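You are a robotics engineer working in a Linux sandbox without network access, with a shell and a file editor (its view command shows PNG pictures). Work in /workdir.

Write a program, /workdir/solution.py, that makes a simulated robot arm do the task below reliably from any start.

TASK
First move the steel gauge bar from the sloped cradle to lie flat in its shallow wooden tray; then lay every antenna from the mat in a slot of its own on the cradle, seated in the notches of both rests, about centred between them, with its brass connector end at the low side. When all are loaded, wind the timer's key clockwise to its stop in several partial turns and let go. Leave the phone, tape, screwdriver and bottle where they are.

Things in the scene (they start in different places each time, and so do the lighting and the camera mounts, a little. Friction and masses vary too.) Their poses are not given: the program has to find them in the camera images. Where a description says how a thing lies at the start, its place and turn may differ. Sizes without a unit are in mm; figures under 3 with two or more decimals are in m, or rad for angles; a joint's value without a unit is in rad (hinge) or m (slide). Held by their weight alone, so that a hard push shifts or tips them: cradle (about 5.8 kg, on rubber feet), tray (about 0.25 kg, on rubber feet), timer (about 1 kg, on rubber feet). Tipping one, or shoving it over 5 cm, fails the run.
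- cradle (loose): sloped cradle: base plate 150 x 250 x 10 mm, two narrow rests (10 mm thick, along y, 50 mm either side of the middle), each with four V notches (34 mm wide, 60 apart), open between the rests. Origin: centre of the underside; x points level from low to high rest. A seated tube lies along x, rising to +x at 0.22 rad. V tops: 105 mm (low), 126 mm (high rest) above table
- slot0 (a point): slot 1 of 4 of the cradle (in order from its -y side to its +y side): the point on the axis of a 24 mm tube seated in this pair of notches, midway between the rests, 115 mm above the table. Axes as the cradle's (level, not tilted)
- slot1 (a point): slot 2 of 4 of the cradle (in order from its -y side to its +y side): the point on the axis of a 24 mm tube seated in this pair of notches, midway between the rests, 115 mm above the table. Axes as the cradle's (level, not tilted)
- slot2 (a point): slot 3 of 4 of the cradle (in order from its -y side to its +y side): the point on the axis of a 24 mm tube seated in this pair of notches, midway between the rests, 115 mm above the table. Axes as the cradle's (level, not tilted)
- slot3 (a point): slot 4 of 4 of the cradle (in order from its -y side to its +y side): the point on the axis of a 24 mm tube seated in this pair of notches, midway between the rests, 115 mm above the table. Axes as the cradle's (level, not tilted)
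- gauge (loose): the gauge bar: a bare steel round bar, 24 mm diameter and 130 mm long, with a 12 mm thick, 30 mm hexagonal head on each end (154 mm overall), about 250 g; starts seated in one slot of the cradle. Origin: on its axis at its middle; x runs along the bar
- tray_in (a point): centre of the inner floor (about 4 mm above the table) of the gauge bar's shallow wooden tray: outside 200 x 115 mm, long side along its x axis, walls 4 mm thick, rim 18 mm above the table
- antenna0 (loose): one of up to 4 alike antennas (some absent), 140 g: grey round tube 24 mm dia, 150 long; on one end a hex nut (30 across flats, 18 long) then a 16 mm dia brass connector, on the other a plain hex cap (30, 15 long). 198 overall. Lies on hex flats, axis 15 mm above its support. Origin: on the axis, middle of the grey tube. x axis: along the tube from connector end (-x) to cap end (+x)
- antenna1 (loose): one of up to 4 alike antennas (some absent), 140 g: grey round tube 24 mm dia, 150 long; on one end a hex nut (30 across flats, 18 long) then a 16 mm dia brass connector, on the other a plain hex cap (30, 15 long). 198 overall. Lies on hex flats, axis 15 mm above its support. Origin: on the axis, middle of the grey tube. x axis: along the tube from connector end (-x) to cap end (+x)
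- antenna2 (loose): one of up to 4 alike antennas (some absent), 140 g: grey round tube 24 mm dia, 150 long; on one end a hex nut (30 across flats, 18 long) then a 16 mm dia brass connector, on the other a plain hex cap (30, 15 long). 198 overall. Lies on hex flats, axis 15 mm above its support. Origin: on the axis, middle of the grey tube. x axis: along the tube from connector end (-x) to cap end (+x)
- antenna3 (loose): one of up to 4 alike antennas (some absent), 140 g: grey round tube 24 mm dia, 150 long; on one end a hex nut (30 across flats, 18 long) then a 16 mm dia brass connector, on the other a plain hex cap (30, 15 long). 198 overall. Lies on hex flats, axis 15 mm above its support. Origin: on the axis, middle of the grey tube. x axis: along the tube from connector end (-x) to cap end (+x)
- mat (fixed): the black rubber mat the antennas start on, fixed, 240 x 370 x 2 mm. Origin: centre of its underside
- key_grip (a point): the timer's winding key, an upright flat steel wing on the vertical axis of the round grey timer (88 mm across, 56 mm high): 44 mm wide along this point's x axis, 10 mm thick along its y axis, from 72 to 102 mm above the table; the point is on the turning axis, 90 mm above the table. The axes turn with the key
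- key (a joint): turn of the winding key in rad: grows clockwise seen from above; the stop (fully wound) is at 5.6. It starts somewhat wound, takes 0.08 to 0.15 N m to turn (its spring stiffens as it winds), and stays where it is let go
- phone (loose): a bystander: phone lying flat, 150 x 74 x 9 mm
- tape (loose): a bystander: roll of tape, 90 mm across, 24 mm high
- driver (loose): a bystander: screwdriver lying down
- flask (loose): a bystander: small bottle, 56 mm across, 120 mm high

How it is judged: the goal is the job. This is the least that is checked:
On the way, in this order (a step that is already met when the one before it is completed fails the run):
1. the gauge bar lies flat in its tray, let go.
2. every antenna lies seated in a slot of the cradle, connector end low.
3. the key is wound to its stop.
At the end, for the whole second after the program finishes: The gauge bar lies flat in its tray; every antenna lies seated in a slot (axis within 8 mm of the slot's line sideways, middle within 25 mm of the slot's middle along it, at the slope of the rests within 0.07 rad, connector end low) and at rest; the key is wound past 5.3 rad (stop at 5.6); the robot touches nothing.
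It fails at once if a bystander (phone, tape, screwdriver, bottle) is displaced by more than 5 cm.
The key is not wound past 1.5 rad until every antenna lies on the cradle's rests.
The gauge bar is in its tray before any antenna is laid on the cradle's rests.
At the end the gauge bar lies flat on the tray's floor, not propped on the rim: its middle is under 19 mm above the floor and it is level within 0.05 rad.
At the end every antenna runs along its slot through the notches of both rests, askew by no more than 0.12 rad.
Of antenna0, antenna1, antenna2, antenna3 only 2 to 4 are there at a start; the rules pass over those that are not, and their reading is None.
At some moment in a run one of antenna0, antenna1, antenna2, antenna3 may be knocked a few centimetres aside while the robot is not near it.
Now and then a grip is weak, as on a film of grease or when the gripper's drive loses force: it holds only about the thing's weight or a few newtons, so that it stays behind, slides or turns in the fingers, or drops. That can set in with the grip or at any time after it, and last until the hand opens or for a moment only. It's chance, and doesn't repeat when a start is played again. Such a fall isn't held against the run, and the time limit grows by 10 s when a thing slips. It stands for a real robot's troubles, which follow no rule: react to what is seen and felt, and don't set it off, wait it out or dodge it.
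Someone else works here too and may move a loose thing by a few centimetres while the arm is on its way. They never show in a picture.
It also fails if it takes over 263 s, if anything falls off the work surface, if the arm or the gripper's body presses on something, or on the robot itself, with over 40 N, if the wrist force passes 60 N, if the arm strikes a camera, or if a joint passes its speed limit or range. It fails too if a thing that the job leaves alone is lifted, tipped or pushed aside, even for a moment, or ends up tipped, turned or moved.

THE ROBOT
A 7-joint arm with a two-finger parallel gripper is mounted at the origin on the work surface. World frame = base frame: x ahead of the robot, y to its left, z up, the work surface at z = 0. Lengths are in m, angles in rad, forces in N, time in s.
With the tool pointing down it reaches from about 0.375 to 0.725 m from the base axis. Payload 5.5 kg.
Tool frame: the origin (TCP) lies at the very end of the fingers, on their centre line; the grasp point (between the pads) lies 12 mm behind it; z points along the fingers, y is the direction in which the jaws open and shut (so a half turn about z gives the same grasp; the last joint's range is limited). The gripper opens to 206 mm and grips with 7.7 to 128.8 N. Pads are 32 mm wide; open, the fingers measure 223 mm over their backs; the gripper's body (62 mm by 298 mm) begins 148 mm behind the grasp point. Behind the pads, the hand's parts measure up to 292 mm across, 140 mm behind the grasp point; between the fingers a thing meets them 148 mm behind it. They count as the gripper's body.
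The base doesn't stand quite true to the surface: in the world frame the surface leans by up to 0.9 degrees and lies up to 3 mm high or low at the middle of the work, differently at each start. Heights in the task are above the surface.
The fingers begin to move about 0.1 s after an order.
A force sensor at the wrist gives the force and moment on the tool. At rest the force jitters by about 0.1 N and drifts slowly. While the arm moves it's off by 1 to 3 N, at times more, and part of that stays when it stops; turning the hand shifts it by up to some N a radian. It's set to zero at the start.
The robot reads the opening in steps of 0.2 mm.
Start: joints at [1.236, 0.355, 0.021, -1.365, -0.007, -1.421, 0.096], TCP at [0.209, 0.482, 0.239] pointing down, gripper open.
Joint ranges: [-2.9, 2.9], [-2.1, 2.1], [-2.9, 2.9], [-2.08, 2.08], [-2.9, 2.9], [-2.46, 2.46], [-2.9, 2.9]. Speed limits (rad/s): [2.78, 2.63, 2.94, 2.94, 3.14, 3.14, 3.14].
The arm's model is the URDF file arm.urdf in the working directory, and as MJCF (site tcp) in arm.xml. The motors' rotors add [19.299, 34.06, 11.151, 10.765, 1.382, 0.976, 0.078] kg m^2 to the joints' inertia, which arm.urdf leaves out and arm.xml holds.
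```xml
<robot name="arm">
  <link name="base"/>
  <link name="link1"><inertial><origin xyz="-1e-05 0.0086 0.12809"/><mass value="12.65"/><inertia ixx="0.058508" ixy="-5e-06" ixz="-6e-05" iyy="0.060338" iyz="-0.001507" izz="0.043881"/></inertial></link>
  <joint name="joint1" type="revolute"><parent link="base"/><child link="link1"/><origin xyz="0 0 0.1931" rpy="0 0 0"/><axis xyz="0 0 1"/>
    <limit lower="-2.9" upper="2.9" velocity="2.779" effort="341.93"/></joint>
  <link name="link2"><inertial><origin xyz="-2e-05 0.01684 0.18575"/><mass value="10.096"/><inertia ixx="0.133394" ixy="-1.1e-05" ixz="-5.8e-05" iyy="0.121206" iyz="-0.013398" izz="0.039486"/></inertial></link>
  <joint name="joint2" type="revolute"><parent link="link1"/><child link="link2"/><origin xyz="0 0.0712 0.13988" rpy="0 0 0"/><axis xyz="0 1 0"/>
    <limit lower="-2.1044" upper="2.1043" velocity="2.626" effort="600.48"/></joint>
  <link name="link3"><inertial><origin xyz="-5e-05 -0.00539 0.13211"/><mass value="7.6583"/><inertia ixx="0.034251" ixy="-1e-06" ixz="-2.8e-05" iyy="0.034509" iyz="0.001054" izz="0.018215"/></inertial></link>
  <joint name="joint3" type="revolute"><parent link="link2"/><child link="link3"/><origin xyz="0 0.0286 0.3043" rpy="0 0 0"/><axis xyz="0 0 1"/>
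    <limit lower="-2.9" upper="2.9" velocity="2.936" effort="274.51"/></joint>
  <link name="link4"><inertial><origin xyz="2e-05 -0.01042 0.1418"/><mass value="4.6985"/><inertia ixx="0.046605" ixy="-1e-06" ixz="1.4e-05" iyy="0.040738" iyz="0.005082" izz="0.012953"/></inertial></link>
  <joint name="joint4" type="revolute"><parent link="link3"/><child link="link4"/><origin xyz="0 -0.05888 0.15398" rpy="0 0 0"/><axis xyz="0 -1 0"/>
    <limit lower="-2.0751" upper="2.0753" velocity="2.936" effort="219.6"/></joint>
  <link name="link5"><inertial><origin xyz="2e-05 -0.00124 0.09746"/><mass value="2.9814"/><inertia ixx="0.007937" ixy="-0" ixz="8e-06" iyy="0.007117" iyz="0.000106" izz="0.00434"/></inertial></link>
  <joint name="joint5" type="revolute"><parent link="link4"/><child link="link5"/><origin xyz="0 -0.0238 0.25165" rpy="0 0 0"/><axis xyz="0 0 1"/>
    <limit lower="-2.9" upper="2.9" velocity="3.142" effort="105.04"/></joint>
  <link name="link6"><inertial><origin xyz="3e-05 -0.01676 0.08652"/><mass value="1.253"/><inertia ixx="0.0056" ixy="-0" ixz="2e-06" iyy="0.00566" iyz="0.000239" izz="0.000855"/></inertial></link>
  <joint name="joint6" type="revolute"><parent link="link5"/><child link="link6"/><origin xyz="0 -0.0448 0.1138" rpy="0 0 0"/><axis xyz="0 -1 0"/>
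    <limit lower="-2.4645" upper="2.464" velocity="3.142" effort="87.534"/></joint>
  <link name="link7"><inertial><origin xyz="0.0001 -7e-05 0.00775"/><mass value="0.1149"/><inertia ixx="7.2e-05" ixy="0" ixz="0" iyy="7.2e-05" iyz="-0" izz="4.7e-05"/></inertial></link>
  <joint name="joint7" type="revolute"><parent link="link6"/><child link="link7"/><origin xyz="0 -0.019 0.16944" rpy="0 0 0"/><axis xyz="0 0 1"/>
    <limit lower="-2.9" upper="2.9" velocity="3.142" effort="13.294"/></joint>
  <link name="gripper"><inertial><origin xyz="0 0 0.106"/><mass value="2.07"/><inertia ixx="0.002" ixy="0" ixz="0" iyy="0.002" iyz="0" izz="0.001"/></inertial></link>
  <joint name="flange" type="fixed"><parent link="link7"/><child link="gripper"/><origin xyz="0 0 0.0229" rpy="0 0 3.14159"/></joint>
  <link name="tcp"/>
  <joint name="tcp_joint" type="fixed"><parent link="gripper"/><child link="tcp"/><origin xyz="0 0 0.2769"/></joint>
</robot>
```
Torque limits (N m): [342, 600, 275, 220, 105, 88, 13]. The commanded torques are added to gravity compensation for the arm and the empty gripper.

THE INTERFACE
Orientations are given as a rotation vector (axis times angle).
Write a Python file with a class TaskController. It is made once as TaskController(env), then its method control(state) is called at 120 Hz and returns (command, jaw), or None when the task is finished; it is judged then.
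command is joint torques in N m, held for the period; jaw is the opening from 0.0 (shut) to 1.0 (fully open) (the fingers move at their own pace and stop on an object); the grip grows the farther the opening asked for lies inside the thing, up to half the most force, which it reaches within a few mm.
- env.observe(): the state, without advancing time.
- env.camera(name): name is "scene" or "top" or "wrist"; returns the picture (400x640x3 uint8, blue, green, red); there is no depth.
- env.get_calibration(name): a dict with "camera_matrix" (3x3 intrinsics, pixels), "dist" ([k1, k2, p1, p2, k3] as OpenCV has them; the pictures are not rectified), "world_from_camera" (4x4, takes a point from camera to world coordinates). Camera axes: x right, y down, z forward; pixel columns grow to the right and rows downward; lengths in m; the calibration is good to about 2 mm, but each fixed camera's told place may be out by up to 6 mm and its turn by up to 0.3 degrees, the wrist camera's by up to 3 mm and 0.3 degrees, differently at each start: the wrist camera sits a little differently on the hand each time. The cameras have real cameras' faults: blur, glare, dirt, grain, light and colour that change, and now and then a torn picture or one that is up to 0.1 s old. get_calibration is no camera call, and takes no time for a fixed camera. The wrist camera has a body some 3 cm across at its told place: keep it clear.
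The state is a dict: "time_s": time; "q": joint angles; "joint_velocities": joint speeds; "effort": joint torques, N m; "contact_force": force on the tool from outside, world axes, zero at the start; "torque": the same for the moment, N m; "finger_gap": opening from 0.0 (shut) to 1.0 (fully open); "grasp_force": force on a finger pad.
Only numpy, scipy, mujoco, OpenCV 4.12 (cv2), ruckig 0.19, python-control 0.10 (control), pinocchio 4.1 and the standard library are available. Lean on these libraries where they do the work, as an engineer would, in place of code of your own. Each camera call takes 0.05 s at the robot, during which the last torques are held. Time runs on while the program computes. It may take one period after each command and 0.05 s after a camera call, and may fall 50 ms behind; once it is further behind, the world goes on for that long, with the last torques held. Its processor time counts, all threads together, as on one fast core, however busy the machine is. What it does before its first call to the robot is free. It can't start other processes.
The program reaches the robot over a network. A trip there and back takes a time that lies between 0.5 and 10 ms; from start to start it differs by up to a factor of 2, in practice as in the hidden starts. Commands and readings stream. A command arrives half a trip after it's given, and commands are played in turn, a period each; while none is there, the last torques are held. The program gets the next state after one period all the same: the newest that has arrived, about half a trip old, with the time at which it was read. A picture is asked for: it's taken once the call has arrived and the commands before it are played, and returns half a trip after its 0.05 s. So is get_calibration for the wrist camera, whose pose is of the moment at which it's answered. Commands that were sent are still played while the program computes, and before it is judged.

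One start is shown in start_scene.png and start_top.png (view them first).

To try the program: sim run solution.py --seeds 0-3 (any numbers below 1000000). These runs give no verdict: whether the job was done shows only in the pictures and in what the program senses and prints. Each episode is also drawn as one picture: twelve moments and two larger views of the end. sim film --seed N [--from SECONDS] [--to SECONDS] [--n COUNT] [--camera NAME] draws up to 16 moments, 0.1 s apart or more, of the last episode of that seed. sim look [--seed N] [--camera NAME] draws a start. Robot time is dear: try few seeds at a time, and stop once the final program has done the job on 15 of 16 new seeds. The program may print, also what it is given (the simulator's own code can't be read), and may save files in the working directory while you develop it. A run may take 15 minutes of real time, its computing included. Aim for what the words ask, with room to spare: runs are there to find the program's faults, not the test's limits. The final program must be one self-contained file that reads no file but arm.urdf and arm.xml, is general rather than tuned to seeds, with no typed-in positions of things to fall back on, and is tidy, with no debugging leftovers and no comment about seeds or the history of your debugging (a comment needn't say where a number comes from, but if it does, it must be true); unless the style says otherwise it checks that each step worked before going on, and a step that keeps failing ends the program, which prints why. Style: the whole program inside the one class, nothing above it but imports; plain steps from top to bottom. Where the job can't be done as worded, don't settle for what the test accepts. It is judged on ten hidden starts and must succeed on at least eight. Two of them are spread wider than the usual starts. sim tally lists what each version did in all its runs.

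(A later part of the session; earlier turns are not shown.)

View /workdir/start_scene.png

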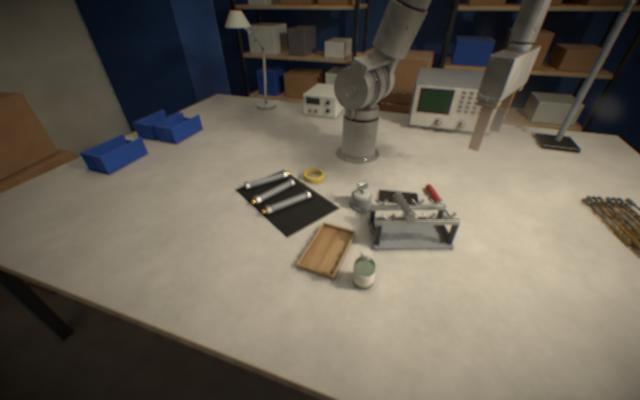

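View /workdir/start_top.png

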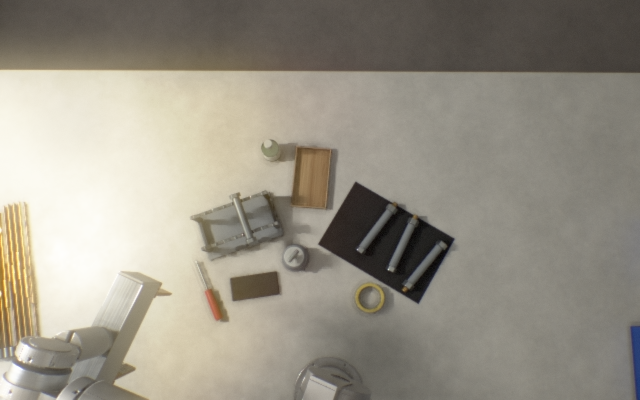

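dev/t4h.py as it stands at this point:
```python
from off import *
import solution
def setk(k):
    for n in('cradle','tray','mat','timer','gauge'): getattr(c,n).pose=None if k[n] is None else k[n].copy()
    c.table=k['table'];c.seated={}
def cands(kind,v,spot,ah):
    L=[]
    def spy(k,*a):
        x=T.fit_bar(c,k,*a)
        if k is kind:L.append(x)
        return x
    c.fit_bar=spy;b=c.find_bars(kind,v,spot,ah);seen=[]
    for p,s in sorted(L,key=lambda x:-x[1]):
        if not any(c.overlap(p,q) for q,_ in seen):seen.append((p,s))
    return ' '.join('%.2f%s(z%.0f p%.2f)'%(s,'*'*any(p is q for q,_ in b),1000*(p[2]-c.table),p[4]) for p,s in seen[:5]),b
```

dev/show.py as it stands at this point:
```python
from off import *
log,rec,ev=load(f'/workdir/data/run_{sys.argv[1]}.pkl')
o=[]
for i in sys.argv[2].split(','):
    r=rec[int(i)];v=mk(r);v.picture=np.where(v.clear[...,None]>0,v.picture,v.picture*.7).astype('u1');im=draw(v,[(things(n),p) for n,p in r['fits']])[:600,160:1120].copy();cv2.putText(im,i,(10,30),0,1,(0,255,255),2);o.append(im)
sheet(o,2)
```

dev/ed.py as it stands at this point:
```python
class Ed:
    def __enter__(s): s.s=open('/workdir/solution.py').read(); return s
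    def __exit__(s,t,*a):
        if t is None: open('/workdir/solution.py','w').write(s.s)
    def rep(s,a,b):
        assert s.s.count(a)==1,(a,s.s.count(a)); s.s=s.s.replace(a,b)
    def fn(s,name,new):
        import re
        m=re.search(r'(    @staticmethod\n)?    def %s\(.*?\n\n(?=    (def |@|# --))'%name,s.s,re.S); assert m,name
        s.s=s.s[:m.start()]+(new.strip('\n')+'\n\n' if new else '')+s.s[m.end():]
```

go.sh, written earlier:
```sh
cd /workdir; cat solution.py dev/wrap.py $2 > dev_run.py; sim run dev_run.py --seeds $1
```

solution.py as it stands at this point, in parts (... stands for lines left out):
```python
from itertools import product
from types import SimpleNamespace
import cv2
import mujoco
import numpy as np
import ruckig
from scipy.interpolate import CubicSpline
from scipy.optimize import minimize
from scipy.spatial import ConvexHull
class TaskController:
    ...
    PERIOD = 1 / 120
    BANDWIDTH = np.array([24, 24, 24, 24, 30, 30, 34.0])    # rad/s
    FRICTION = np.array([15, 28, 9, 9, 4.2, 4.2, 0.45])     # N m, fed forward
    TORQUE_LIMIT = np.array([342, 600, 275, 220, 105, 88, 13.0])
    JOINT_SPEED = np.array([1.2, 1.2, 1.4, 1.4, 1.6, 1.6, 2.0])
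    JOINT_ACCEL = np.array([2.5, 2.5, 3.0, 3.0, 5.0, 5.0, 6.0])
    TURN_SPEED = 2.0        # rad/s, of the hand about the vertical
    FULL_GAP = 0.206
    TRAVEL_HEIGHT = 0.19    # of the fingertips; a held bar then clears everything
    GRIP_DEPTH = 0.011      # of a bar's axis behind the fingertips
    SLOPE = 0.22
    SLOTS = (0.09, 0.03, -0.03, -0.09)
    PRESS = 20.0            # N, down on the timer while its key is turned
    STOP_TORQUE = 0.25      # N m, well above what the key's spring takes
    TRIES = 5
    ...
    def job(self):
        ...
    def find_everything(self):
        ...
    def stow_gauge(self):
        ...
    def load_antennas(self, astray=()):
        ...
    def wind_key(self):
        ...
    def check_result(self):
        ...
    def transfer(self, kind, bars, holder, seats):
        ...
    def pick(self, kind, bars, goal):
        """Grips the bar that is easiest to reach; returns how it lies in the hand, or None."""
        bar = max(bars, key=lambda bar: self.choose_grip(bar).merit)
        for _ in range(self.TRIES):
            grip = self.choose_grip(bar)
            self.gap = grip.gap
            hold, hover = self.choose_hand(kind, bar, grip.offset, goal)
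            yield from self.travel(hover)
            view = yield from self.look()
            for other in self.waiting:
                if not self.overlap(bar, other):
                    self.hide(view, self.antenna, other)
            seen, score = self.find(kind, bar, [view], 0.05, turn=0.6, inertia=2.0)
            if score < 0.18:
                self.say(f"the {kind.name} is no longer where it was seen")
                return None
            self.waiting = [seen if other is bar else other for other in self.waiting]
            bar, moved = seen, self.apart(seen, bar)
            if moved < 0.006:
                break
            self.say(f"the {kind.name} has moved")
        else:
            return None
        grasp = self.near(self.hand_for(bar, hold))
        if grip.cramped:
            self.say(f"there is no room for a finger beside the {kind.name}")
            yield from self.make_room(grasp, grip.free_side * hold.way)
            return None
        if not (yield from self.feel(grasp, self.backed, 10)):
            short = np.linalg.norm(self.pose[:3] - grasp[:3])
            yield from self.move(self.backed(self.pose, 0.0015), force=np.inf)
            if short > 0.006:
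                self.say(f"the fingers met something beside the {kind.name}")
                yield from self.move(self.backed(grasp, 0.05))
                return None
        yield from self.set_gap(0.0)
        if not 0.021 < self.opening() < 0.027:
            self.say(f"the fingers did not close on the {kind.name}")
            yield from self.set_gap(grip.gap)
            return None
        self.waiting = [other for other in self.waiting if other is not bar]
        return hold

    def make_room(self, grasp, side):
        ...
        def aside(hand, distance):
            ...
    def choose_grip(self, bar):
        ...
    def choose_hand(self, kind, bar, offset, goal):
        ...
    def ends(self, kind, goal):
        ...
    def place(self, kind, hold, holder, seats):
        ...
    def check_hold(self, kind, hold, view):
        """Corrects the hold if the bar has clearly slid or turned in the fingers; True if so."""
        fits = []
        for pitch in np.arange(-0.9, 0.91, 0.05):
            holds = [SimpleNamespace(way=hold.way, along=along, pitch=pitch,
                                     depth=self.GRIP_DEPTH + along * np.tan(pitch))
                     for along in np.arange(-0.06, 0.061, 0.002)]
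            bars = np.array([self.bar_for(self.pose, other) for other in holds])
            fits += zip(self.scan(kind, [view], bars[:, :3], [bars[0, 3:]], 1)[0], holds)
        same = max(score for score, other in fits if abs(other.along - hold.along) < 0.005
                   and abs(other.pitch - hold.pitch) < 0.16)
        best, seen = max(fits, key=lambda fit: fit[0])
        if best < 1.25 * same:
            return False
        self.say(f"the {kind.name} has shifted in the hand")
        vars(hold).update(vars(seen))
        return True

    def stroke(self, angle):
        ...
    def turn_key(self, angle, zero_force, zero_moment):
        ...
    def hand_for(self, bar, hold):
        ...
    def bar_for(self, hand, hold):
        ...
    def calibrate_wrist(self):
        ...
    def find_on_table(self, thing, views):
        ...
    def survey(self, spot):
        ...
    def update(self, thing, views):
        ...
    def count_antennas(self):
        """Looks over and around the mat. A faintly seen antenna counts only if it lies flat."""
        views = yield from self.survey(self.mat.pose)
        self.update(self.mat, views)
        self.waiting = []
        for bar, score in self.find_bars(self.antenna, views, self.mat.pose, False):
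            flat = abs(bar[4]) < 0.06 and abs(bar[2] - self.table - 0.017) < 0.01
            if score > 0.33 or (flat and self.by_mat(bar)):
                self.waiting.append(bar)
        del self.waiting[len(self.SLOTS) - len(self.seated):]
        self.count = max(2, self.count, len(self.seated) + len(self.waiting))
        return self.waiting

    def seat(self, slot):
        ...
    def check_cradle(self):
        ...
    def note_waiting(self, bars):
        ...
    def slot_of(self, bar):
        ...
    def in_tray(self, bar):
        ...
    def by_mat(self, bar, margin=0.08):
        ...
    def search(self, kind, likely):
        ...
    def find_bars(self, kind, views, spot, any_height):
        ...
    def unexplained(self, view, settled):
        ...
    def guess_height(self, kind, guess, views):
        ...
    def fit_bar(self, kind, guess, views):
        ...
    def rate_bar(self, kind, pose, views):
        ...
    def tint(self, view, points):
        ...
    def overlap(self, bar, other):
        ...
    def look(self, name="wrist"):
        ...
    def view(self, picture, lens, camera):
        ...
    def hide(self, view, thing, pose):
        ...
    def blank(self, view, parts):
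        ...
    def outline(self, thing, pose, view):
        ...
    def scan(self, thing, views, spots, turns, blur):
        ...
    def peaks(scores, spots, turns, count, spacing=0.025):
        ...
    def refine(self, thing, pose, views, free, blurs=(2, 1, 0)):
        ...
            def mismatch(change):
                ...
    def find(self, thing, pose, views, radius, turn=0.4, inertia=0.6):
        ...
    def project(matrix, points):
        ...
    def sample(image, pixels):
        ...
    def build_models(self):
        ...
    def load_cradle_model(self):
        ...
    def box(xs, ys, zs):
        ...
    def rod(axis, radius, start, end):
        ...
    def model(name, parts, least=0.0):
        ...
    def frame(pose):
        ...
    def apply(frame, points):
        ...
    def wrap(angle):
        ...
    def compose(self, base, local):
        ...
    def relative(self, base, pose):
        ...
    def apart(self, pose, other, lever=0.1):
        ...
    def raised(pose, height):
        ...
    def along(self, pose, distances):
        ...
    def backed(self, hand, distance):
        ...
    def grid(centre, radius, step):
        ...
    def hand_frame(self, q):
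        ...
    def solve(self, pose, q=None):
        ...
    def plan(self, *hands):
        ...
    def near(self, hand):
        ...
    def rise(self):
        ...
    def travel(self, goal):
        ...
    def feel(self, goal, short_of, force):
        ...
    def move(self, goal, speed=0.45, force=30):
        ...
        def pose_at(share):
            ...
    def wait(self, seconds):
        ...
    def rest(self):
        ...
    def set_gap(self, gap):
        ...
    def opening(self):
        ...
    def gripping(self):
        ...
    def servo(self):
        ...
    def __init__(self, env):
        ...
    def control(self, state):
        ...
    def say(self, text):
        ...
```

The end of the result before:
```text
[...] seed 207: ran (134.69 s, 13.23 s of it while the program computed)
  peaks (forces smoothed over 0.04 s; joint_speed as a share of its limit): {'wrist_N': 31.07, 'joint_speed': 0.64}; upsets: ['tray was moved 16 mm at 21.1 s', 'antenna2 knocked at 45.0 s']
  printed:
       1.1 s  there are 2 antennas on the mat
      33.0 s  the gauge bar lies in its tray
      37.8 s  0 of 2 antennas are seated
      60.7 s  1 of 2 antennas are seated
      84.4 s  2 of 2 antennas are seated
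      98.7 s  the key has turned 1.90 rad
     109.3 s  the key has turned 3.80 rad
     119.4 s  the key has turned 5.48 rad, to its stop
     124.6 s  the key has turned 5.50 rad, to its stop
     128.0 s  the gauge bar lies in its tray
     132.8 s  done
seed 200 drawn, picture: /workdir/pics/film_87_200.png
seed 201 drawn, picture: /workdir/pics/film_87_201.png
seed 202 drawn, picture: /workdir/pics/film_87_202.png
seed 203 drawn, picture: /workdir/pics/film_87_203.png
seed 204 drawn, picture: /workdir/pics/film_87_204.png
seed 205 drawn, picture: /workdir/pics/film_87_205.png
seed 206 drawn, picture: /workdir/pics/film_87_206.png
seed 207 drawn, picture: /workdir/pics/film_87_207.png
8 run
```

```bash
cd /workdir; sim film --seed 201 --from 80 --to 93 --n 16 --camera wrist
```

View /workdir/pics/film_87_201.png

```text
picture: /workdir/pics/part_2_201.png
```

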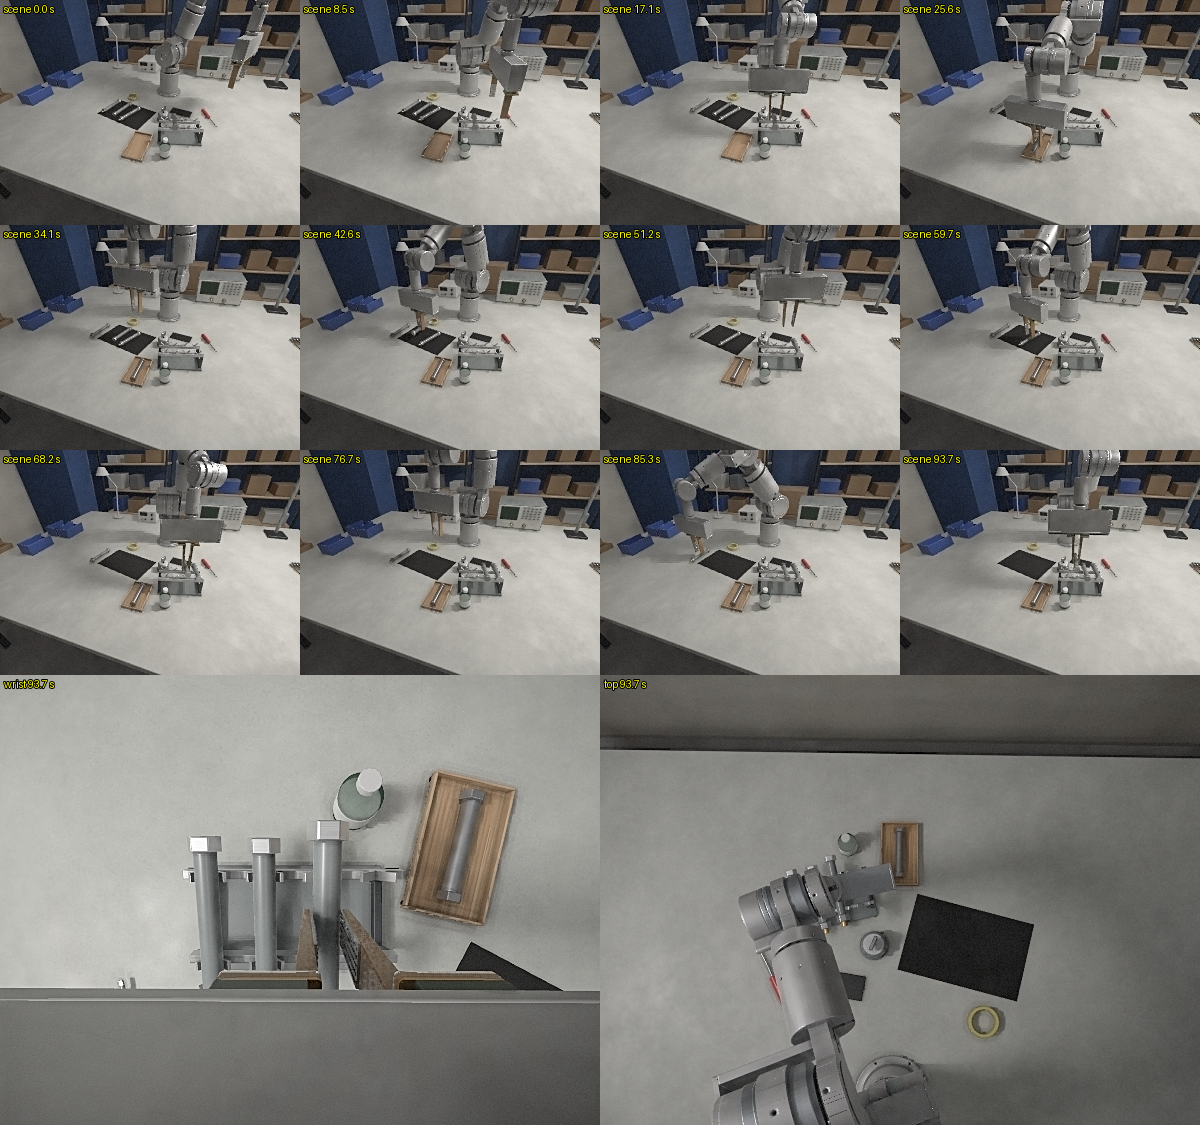

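```bash
cd /workdir; cat > dev/stop.py <<'E'
_W=TaskController
class TaskController(_W):
    def wind_key(s,*a):
        raise RuntimeError('dev stop')
        yield
E
rm -f data/run_*; sh dev/go.sh 201 dev/stop.py; sh dev/go.sh 205 dev/stop.py; for f in data/run_*.txt; do echo $f; sed -n '/1 of/,$p' $f | grep -v "  bar"| cut -c1-170; done
```

```text
seed 201: ran (107.15 s, 13.55 s of it while the program computed)
  peaks (forces smoothed over 0.04 s; joint_speed as a share of its limit): {'wrist_N': 8.07, 'joint_speed': 0.64}; upsets: ['antenna1 knocked at 10.1 s']
  printed:
    tag c797b50b
       1.1 s  there are 3 antennas on the mat
      31.9 s  the gauge bar lies in its tray
      37.1 s  0 of 3 antennas are seated
      57.1 s  1 of 3 antennas are seated
      79.8 s  2 of 3 antennas are seated
      84.2 s  the antenna has moved
      94.5 s  the antenna touched down too early
     104.9 s  3 of 3 antennas are seated
     104.9 s  stopped: dev stop
seed 201 drawn, picture: /workdir/pics/film_88_201.png
1 run
seed 205: ran (110.95 s, 13.34 s of it while the program computed)
  peaks (forces smoothed over 0.04 s; joint_speed as a share of its limit): {'wrist_N': 8.66, 'joint_speed': 0.64}; upsets: ['antenna0 knocked at 12.6 s', 'tray was moved 21 mm at 21.8 s']
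  printed:
    tag fc1c4a34
       1.1 s  there are 3 antennas on the mat
      33.4 s  the gauge bar lies in its tray
      38.2 s  0 of 3 antennas are seated
      60.7 s  1 of 3 antennas are seated
      83.0 s  2 of 3 antennas are seated
     108.6 s  3 of 3 antennas are seated
     108.6 s  stopped: dev stop
seed 205 drawn, picture: /workdir/pics/film_89_205.png
1 run
data/run_c797b50b.txt
  57.1 SAY 1 of 3 antennas are seated
  57.1 grip {'merit': np.float64(0.009049999999999999), 'offset': np.float64(0.0), 'gap': np.float64(0.05), 'cramped': np.False_, 'free_side': np.int64(-1)}
  60.4 find antenna [ 0.4481 -0.1803  0.0113  2.7315 -0.0089] 0.488 [21]
  64.7 hold False -1 0.000 0.011 -0.00 antenna [ 0.4481 -0.1803  0.201   2.7315 -0.0089] 0.0 [22]
  68.2 hold False -1 0.000 0.011 -0.00 antenna [0.5567 0.2162 0.1833 6.5141 0.22  ] 0.0 [23]
  68.2 find cradle [ 0.5638  0.1876 -0.0017  0.2314  0.    ] 0.283 [23]
  70.9 move stopped [ 0.5593  0.2174  0.103   3.373  -0.22    0.5   ] goal [ 0.5593  0.2174  0.1026  3.373  -0.22  ] F [-2.3119  2.2237  6.4271] M [0.6152 0.5612 0.3853]
  76.4 find cradle [ 0.5634  0.187  -0.0015  0.2313  0.    ] 0.25 [24, 25]
  76.4 seated [0.003  0.0909 0.1142 0.001  0.2259]
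  76.4 seated [ 0.001   0.0306  0.1147 -0.0004  0.2263]
  76.4 astray []
  79.8 find mat [ 0.4282 -0.2199 -0.01   -0.2525  0.    ] 0.765 [26, 27]
  79.8 bars antenna [ 0.4047 -0.4512  0.0135  2.8733  0.0674] 0.433 [26, 27]
  79.8 SAY 2 of 3 antennas are seated
  79.8 grip {'merit': np.float64(0.009049999999999999), 'offset': np.float64(0.0), 'gap': np.float64(0.05), 'cramped': np.False_, 'free_side': np.int64(-1)}
  84.2 find antenna [ 0.4048 -0.4566  0.0135  2.9999  0.0674] 0.274 [28]
  84.2 SAY the antenna has moved
  84.2 grip {'merit': np.float64(0.009049999999999999), 'offset': np.float64(0.0), 'gap': np.float64(0.05), 'cramped': np.False_, 'free_side': np.int64(-1)}
  85.1 find antenna [ 0.4047 -0.4573  0.0135  2.9898  0.0674] 0.263 [29]
  89.4 hold False 1 -0.000 0.011 0.00 antenna [ 0.4047 -0.4573  0.201  -3.2934  0.0674] 0.0 [30]
  92.7 hold False 1 -0.000 0.011 0.00 antenna [0.5703 0.1578 0.1835 0.2313 0.22  ] 0.0 [31]
  92.7 find cradle [ 0.5645  0.1881 -0.0015  0.2311  0.    ] 0.288 [31]
  94.5 move stopped [0.5737 0.1594 0.114  0.2311 0.22   0.    ] goal [0.5737 0.1594 0.1108 0.2311 0.22  ] F [-1.1374  4.8132 -0.0467] M [1.3131 0.394  0.5804]
  94.5 SAY the antenna touched down too early
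  95.5 hold False 1 -0.000 0.011 0.00 antenna [0.5713 0.1589 0.1835 0.2311 0.22  ] 0.0 [32]
  95.5 find cradle [ 0.5641  0.1877 -0.0015  0.232   0.    ] 0.265 [32]
  97.3 move stopped [0.5733 0.1591 0.1142 0.232  0.22   0.    ] goal [0.5733 0.1591 0.1108 0.232  0.22  ] F [-1.339   4.6863 -0.3972] M [1.3016 0.4212 0.5735]
 101.1 find cradle [ 0.5635  0.187  -0.0018  0.2321  0.    ] 0.257 [33, 34]
 101.1 seated [0.0029 0.0907 0.1148 0.0012 0.2286]
 101.1 seated [ 0.0011  0.0305  0.1148 -0.0004  0.2291]
 101.1 seated [ 0.0004 -0.0293  0.1154  0.0009  0.244 ]
 101.1 astray []
 104.9 find mat [ 0.4282 -0.2199 -0.0104 -0.2525  0.    ] 0.785 [35, 36]
 104.9 SAY 3 of 3 antennas are seated
 104.9 SAY stopped: dev stop
data/run_fc1c4a34.txt
  60.7 SAY 1 of 3 antennas are seated
  60.7 grip {'merit': np.float64(0.009049999999999999), 'offset': np.float64(0.0), 'gap': np.float64(0.05), 'cramped': np.False_, 'free_side': np.int64(-1)}
  64.1 find antenna [ 0.5031 -0.2974  0.018   2.8552 -0.0189] 0.518 [22]
  68.4 hold False -1 0.000 0.011 -0.00 antenna [ 0.5031 -0.2974  0.201   2.8552 -0.0189] 0.0 [23]
  71.5 hold False -1 0.000 0.011 -0.00 antenna [0.6149 0.2717 0.186  6.3576 0.22  ] 0.0 [24]
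  71.5 find cradle [0.6169 0.2421 0.001  0.0762 0.    ] 0.322 [24]
  74.0 move stopped [ 0.617   0.2722  0.1082  3.2178 -0.22    0.    ] goal [ 0.617   0.2722  0.1053  3.2178 -0.22  ] F [-0.5903  4.7136  1.9747] M [1.1793 0.5168 0.2595]
  79.2 find cradle [0.6172 0.2419 0.0005 0.0749 0.    ] 0.224 [25, 26]
  79.2 seated [0.0005 0.0919 0.1148 0.0048 0.2161]
  79.2 seated [ 0.      0.0317  0.1159 -0.0014  0.23  ]
  79.2 astray []
  83.0 find mat [ 0.5063 -0.345  -0.0033 -0.1311  0.    ] 0.715 [27, 28]
  83.0 bars antenna [ 0.5215 -0.5412  0.0169  0.1567  0.0277] 0.463 [27, 28]
  83.0 SAY 2 of 3 antennas are seated
  83.0 grip {'merit': np.float64(0.009049999999999999), 'offset': np.float64(0.0), 'gap': np.float64(0.05), 'cramped': np.False_, 'free_side': np.int64(-1)}
  87.6 find antenna [ 0.5221 -0.5412  0.0169  0.1561  0.0277] 0.398 [29]
  92.3 hold False 1 -0.000 0.011 0.00 antenna [ 0.5221 -0.5412  0.201   0.1561  0.0277] 0.0 [30]
  98.2 hold False 1 -0.000 0.011 0.00 antenna [0.6194 0.212  0.1855 0.0749 0.22  ] 0.0 [31]
  98.2 find cradle [0.6174 0.2422 0.0005 0.0751 0.    ] 0.273 [31]
 100.7 move stopped [0.622  0.2125 0.1082 0.0751 0.22   0.    ] goal [0.622  0.2125 0.1047 0.0751 0.22  ] F [-0.4006  3.8793  2.3213] M [1.1142 0.2123 0.4762]
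 104.5 find cradle [0.6171 0.2419 0.0005 0.0753 0.    ] 0.244 [32, 33]
 104.5 seated [0.0005 0.0919 0.1149 0.0025 0.2194]
 104.5 seated [ 0.      0.0317  0.116  -0.0037  0.2351]
 104.5 seated [ 0.0002 -0.0285  0.115  -0.002   0.2227]
 104.5 astray []
 108.6 find mat [ 0.5063 -0.345  -0.0033 -0.1311  0.    ] 0.762 [34, 35]
 108.6 SAY 3 of 3 antennas are seated
 108.6 SAY stopped: dev stop
```

```bash
cd /workdir; for t in c797b50b fc1c4a34; do cp data/run_$t.pkl data/old/f_run_$t.pkl; done; cat > dev/t16.py <<'E'
from t4h import *
import re
from types import SimpleNamespace as S
for f in sorted(glob.glob(sys.argv[1])):
    log,r,ev=load(f);out=[]
    for l in ev:
        m=re.search(r'hold (\w+) (-?\d) (\S+) (\S+) (\S+) (\w+).*\[(\d+)\]$',l)
        if not m: continue
        i=int(m[7]);v=mk(r[i]);c.pose=r[i]['pose'];kind=c.antenna if m[6]=='antenna' else c.gauge
        hold=S(way=int(m[2]),along=float(m[3]),pitch=float(m[5]));fits=[]
        for pitch in np.arange(-0.9,0.91,0.05):
            holds=[S(way=hold.way,along=a,pitch=pitch,depth=.011+a*np.tan(pitch)) for a in np.arange(-0.06,0.061,0.002)]
            bars=np.array([c.bar_for(c.pose,o) for o in holds]);fits+=zip(c.scan(kind,[v],bars[:,:3],[bars[0,3:]],1)[0],holds)
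        same=max(s for s,o in fits if abs(o.along-hold.along)<.005 and abs(o.pitch-hold.pitch)<.16)
        b,o=max(fits,key=lambda f:f[0]);b2,o2=max((x for x in fits if abs(x[1].pitch)<.16),key=lambda f:f[0])
        if b>1.04*same or m[1]=='True': out.append('%d:%s %s same %.3f best %.3f (a%.3f p%.2f) flat %.3f (a%.3f)'%(i,m[1],m[6],same,b,o.along,o.pitch,b2,o2.along))
    print(f,*out,sep='\n   ')
E
python dev/t16.py 'data/old/[b-f]_run_*'; python dev/show.py c797b50b 26,27,28,31
```

View /workdir/m.png

```text
data/old/b_run_2d990c87.pkl
data/old/b_run_44094f07.pkl
   32:True antenna same 0.103 best 0.103 (a0.002 p0.15) flat 0.103 (a0.002)
data/old/b_run_4d77c161.pkl
data/old/c_run_10f138d9.pkl
data/old/c_run_1c0dd75d.pkl
data/old/c_run_1c649fa9.pkl
data/old/c_run_31cd04a4.pkl
data/old/c_run_42895ed3.pkl
data/old/c_run_72815fcd.pkl
data/old/c_run_867ba449.pkl
data/old/c_run_f7234099.pkl
data/old/d_run_255a5210.pkl
data/old/d_run_444c4363.pkl
data/old/d_run_574c1900.pkl
data/old/e_run_46478a16.pkl
data/old/e_run_eefbcae4.pkl
data/old/f_run_c797b50b.pkl
data/old/f_run_fc1c4a34.pkl
```

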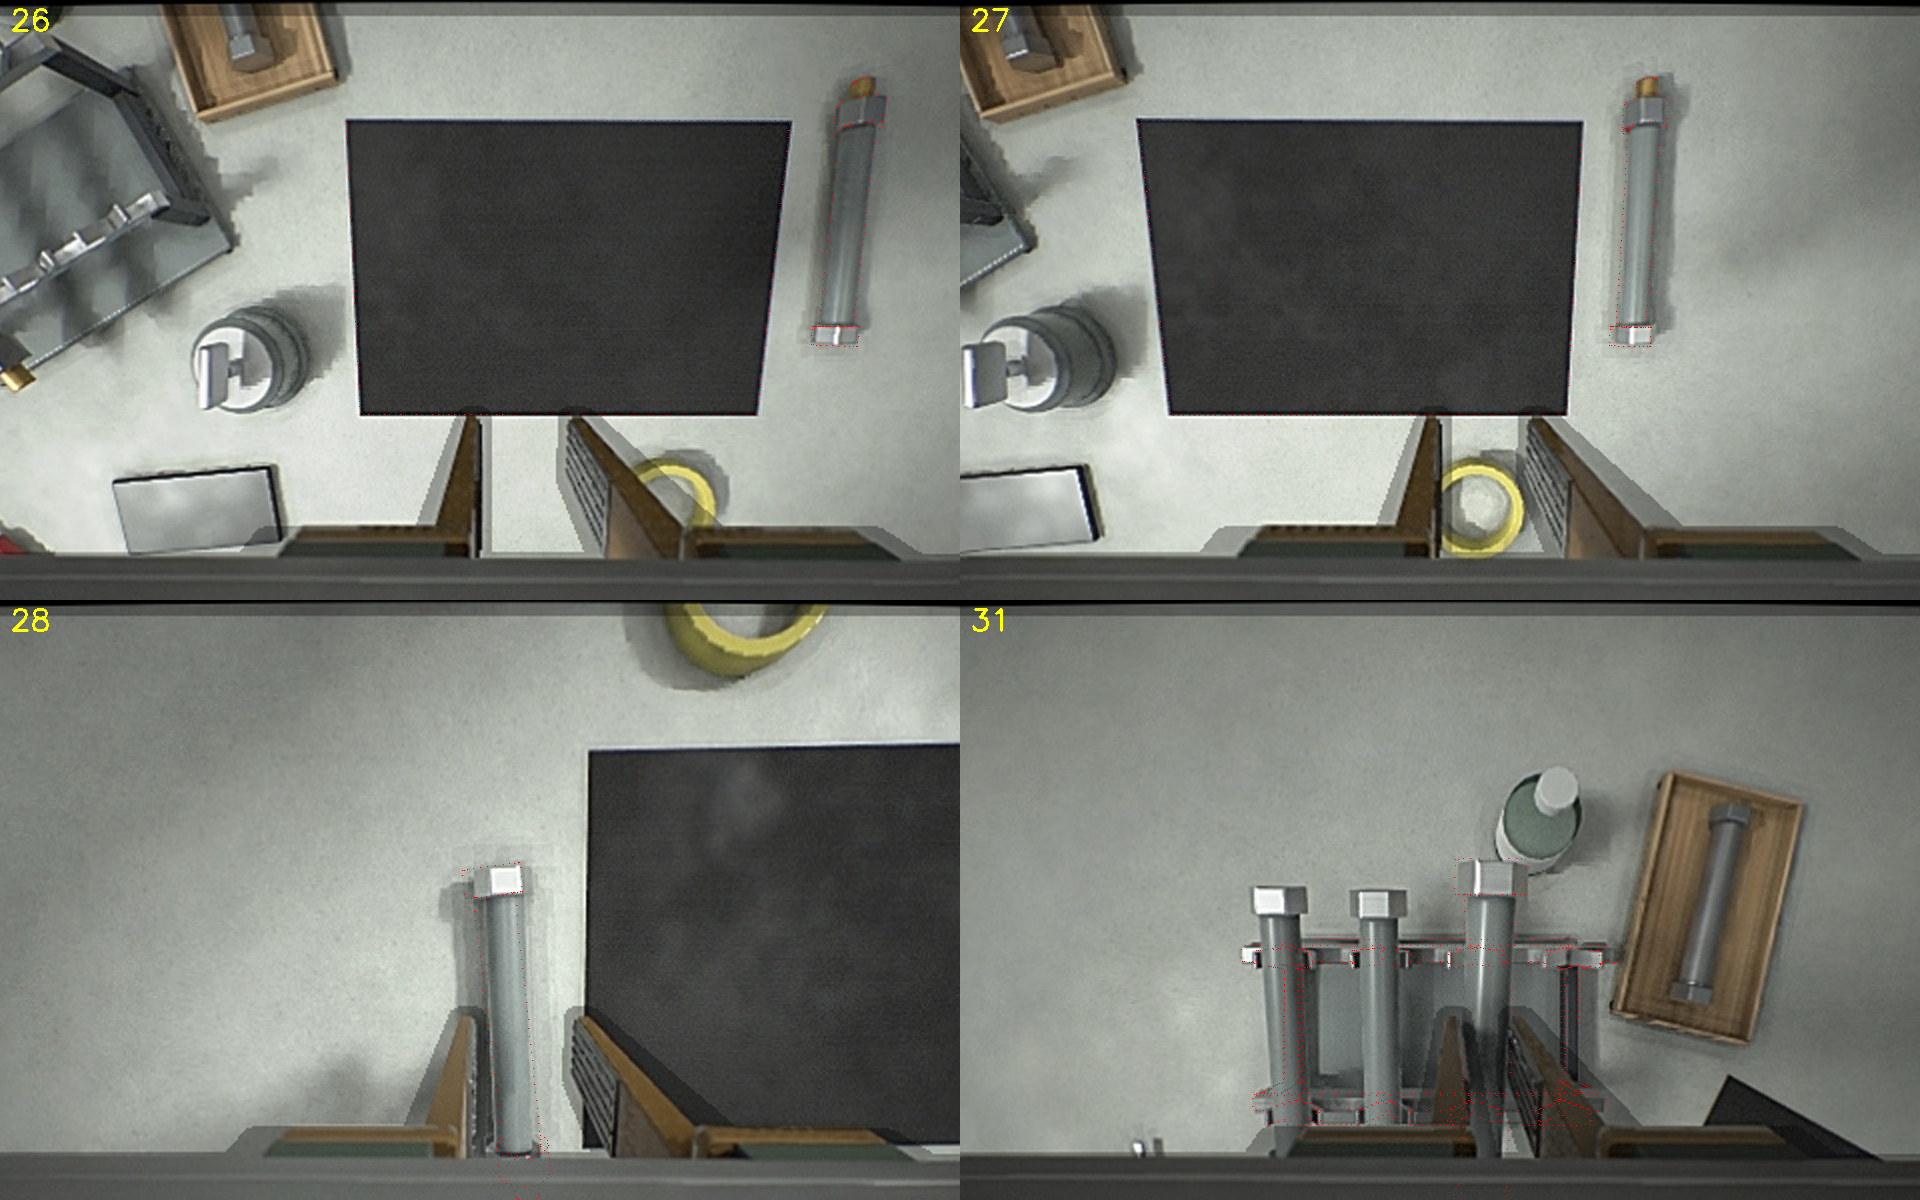

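```bash
cd /workdir; cat > dev/t16.py <<'E'
from t4h import *
import re
from types import SimpleNamespace as S
R=[]
for f in sorted(glob.glob(sys.argv[1])):
    log,r,ev=load(f)
    for l in ev:
        m=re.search(r'hold (\w+) (-?\d) (\S+) (\S+) (\S+) (\w+).*\[(\d+)\]$',l)
        if not m: continue
        i=int(m[7]);v=mk(r[i]);c.pose=r[i]['pose'];kind=c.antenna if m[6]=='antenna' else c.gauge
        hold=S(way=int(m[2]),along=float(m[3]),pitch=float(m[5]));row=[]
        for lat in ([0],[-.0015,0,.0015]):
          fits=[]
          for pitch in np.arange(-0.9,0.91,0.05):
            holds=[S(way=hold.way,along=a,pitch=pitch,depth=.011+a*np.tan(pitch)) for a in np.arange(-0.06,0.061,0.002)]
            bars=np.array([c.bar_for(c.pose,o) for o in holds]);y=c.frame(c.pose)[:3,1]
            fits+=zip(np.max([c.scan(kind,[v],bars[:,:3]+d*y,[bars[0,3:]],1)[0] for d in lat],0),holds)
          same=max(s for s,o in fits if abs(o.along-hold.along)<.005 and abs(o.pitch-hold.pitch)<.16)
          row+=[same,max(s for s,o in fits if abs(o.pitch)>.3),max(s for s,o in fits if abs(o.pitch)<.16 and abs(o.along-hold.along)>.012)]
        R.append(row+[i,kind is c.gauge]);
        if 'c797' in f: print(np.round(R[-1],3))
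R=np.array(R);print(len(R))
for k in (0,3):
    print('same',np.percentile(R[:,k],[0,5,50,100]),'turned/same',np.percentile(R[:,k+1]/R[:,k],[0,50,95,100]),'slid/same',np.percentile(R[:,k+2]/R[:,k],[0,50,95,100]))
E
python dev/t16.py 'data/old/[c-f]_run_*'
```

```text
[0.108 0.047 0.074 0.108 0.061 0.074 8.    1.   ]
[0.137 0.082 0.116 0.137 0.103 0.116 9.    1.   ]
[ 0.134  0.089  0.107  0.146  0.113  0.116 15.     0.   ]
[ 0.102  0.069  0.076  0.102  0.069  0.078 16.     0.   ]
[ 0.141  0.088  0.085  0.141  0.107  0.085 22.     0.   ]
[ 0.092  0.053  0.067  0.092  0.058  0.067 23.     0.   ]
[ 0.092  0.09   0.081  0.105  0.09   0.087 30.     0.   ]
[ 0.051  0.049  0.04   0.051  0.052  0.047 31.     0.   ]
[ 0.046  0.046  0.04   0.049  0.049  0.046 32.     0.   ]
109
same [0.0455 0.0922 0.1304 0.1724] turned/same [0.365  0.5775 0.7701 1.0126] slid/same [0.4679 0.7213 0.9024 0.9881]
same [0.0494 0.094  0.1346 0.1782] turned/same [0.4769 0.6636 0.8638 1.0285] slid/same [0.4679 0.718  0.9123 0.9881]
```

```bash
cd /workdir/dev; python - <<'E'
from ed import Ed
with Ed() as e:
    e.rep("        if best < 1.25 * same:","        if best < max(1.25 * same, 0.085):")
    e.rep('''        bar = max(bars, key=lambda bar: self.choose_grip(bar).merit)
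''','''        bar = max(bars, key=lambda bar: self.choose_grip(bar).merit)
        flat = bar[2] - self.table < 0.032 and abs(bar[4]) < 0.1
        if flat:
            bar[4] = 0
''')
    e.rep('''        if not (yield from self.feel(grasp, self.backed, 10)):
            short = np.linalg.norm(self.pose[:3] - grasp[:3])
            yield from self.move(self.backed(self.pose, 0.0015), force=np.inf)
            if short > 0.006:
                self.say(f"the fingers met something beside the {kind.name}")
                yield from self.move(self.backed(grasp, 0.05))
                return None
''','''        touched = not (yield from self.feel(grasp, self.backed, 10))
        if touched and self.pose[2] - grasp[2] > 0.006:
            self.say(f"the fingers met something beside the {kind.name}")
            yield from self.move(self.backed(grasp, 0.05), force=np.inf)
            return None
        if flat and not touched:
            # The surface is felt for, since the pictures give its height only to some mm.
            yield from self.move(self.backed(grasp, -0.013), speed=0.012, force=6)
        if flat or touched:
            yield from self.move(self.backed(self.pose, 0.004), force=np.inf)
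''')
    e.rep("flat = abs(bar[4]) < 0.06 and abs(bar[2] - self.table - 0.017) < 0.01","flat = abs(bar[4]) < 0.1 and abs(bar[2] - self.table - 0.017) < 0.012")
E
cd ..; rm -f data/run_*;  sh dev/go.sh 201 dev/stop.py; sh dev/go.sh 205 dev/stop.py; for f in data/run_*.txt; do echo $f; sed -n '/0 of/,$p' $f | grep -E "stopped|find ant|SAY|seated"| cut -c1-170; done
```

```text
seed 201: ran (119.51 s, 15.09 s of it while the program computed)
  peaks (forces smoothed over 0.04 s; joint_speed as a share of its limit): {'wrist_N': 12.66, 'joint_speed': 0.64}; upsets: ['antenna1 knocked at 10.1 s']
  printed:
    tag c797b50b
       1.1 s  there are 3 antennas on the mat
      31.9 s  the gauge bar lies in its tray
      36.8 s  0 of 3 antennas are seated
      60.0 s  1 of 3 antennas are seated
      67.4 s  the antenna slipped out of the hand
      71.5 s  1 of 3 antennas are seated
      93.2 s  2 of 3 antennas are seated
      97.7 s  the antenna has moved
     117.3 s  3 of 3 antennas are seated
     117.3 s  stopped: dev stop
seed 201 drawn, picture: /workdir/pics/film_90_201.png
1 run
seed 205: ran (115.09 s, 12.09 s of it while the program computed)
  peaks (forces smoothed over 0.04 s; joint_speed as a share of its limit): {'wrist_N': 10.54, 'joint_speed': 0.64}; upsets: ['antenna0 knocked at 12.6 s', 'tray was moved 21 mm at 21.3 s']
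  printed:
    tag fc1c4a34
       1.1 s  there are 3 antennas on the mat
      32.9 s  the gauge bar lies in its tray
      37.6 s  0 of 3 antennas are seated
      61.1 s  1 of 3 antennas are seated
      84.4 s  2 of 3 antennas are seated
     112.8 s  3 of 3 antennas are seated
     112.8 s  stopped: dev stop
seed 205 drawn, picture: /workdir/pics/film_91_205.png
1 run
data/run_c797b50b.txt
  36.8 SAY 0 of 3 antennas are seated
  40.3 find antenna [ 0.4481 -0.1804  0.0113  2.7289  0.    ] 0.496 [14]
  43.2 move stopped [ 0.4481 -0.1804 -0.0021 -0.4127  0.      0.    ] goal [ 0.4481 -0.1804 -0.0127 -0.4127  0.    ] F [-1.2556  0.8862 18.1234] M [0.9069 0.313  0.0573]
  51.3 move stopped [ 0.5454  0.2757  0.105   3.3729 -0.22    0.    ] goal [ 0.5454  0.2757  0.1025  3.3729 -0.22  ] F [-2.8131  1.1986  7.9908] M [0.5018 0.4499 0.3169]
  56.7 seated [0.0019 0.0909 0.114  0.0009 0.2309]
  60.0 SAY 1 of 3 antennas are seated
  63.2 find antenna [ 0.4113 -0.2637  0.0119  6.0035  0.    ] 0.575 [21]
  66.2 move stopped [ 0.4113 -0.2637 -0.0031 -0.2797  0.      0.    ] goal [ 0.4113 -0.2637 -0.0121 -0.2797  0.    ] F [-1.0129  1.2068 22.1013] M [1.1427 0.2189 0.0534]
  67.4 move stopped [ 0.4113 -0.2637  0.0271 -0.2797  0.      0.    ] goal [ 0.4113 -0.2637  0.19   -0.2797  0.    ] F [ 1.4472 -1.0299  2.906 ] M [-0.089  -0.1187 -0.007
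  67.4 SAY the antenna slipped out of the hand
  71.5 SAY 1 of 3 antennas are seated
  75.8 find antenna [ 0.4113 -0.2634  0.0103  5.9974  0.    ] 0.54 [24]
  78.6 move stopped [ 0.4113 -0.2634 -0.0031 -0.2858  0.      0.    ] goal [ 0.4113 -0.2634 -0.0137 -0.2858  0.    ] F [-0.607   0.7816 17.0192] M [0.8955 0.1864 0.0352]
  86.0 move stopped [0.5604 0.2178 0.1047 0.2278 0.22   0.    ] goal [0.5604 0.2178 0.103  0.2278 0.22  ] F [-2.397  -1.1439 10.6281] M [-0.2709  0.4838  0.1022]
  89.7 seated [0.002  0.0909 0.114  0.0015 0.2267]
  89.7 seated [ 0.0021  0.0306  0.1151 -0.0033  0.2286]
  93.2 SAY 2 of 3 antennas are seated
  97.7 find antenna [ 0.4048 -0.4569  0.0118  2.9207  0.    ] 0.405 [31]
  97.7 SAY the antenna has moved
  98.4 find antenna [ 0.4051 -0.4573  0.0118  2.918   0.    ] 0.361 [32]
 101.7 move stopped [ 0.4051 -0.4573 -0.0068 -3.3652  0.      0.    ] goal [ 0.4051 -0.4573 -0.0122 -3.3652  0.    ] F [-1.8109  2.2293 22.3033] M [1.5408 0.0833 0.0548]
 109.8 move stopped [0.5735 0.1595 0.104  0.2303 0.22   0.    ] goal [0.5735 0.1595 0.1027 0.2303 0.22  ] F [-1.2473 -2.7192  8.4331] M [-0.6341  0.0865 -0.0617]
 113.6 seated [0.0019 0.0908 0.1142 0.0001 0.2296]
 113.6 seated [ 0.0021  0.0305  0.1153 -0.0027  0.2319]
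 113.6 seated [ 0.001  -0.0294  0.1146 -0.0014  0.2324]
 117.3 SAY 3 of 3 antennas are seated
 117.3 SAY stopped: dev stop
data/run_fc1c4a34.txt
  37.6 SAY 0 of 3 antennas are seated
  41.0 find antenna [ 0.5225 -0.2056  0.018   2.9407  0.    ] 0.519 [15]
  44.1 move stopped [ 0.5225 -0.2056  0.0018 -0.2009  0.      0.    ] goal [ 0.5225 -0.2056 -0.006  -0.2009  0.    ] F [-2.356   1.003  18.2322] M [0.9387 0.5089 0.0723]
  52.3 move stopped [ 0.6121  0.3331  0.1055  3.2175 -0.22    0.    ] goal [ 0.6121  0.3331  0.0943  3.2175 -0.22  ] F [-2.0965  1.7963  7.2841] M [0.4246 0.2327 0.0064]
  57.4 seated [0.0001 0.092  0.1143 0.0035 0.2184]
  61.1 SAY 1 of 3 antennas are seated
  64.5 find antenna [ 0.5032 -0.2975  0.0177  2.8555  0.    ] 0.515 [22]
  67.5 move stopped [ 0.5032 -0.2975  0.0015 -0.2861  0.      0.    ] goal [ 0.5032 -0.2975 -0.0063 -0.2861  0.    ] F [-2.124   1.5537 18.9612] M [1.0402 0.3413 0.0773]
  75.4 move stopped [ 0.617   0.2723  0.1064  3.2185 -0.22    0.    ] goal [ 0.617   0.2723  0.1052  3.2185 -0.22  ] F [-0.6856  5.3667  3.1773] M [1.3209 0.3169 0.4229]
  80.6 seated [0.0001 0.0919 0.1146 0.0034 0.2203]
  80.6 seated [ 0.0002  0.0317  0.1157 -0.0011  0.2285]
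  84.4 SAY 2 of 3 antennas are seated
  89.6 find antenna [ 0.5221 -0.5409  0.0168  0.1438  0.    ] 0.407 [29]
  92.7 move stopped [ 0.5221 -0.5409  0.001   0.1438  0.      0.    ] goal [ 0.5221 -0.5409 -0.0072  0.1438  0.    ] F [-0.9222  1.201  14.7732] M [0.8766 0.1935 0.0152]
 105.0 move stopped [0.6225 0.2125 0.1071 0.0722 0.22   0.    ] goal [0.6225 0.2125 0.1049 0.0722 0.22  ] F [-0.8786  4.6675  3.1202] M [1.3587 0.7163 0.1405]
 108.8 seated [0.0002 0.092  0.1147 0.0018 0.2178]
 108.8 seated [ 0.0001  0.0317  0.1159 -0.0028  0.2297]
 108.8 seated [ 0.0006 -0.0286  0.1147 -0.0036  0.2237]
 112.8 SAY 3 of 3 antennas are seated
 112.8 SAY stopped: dev stop
```

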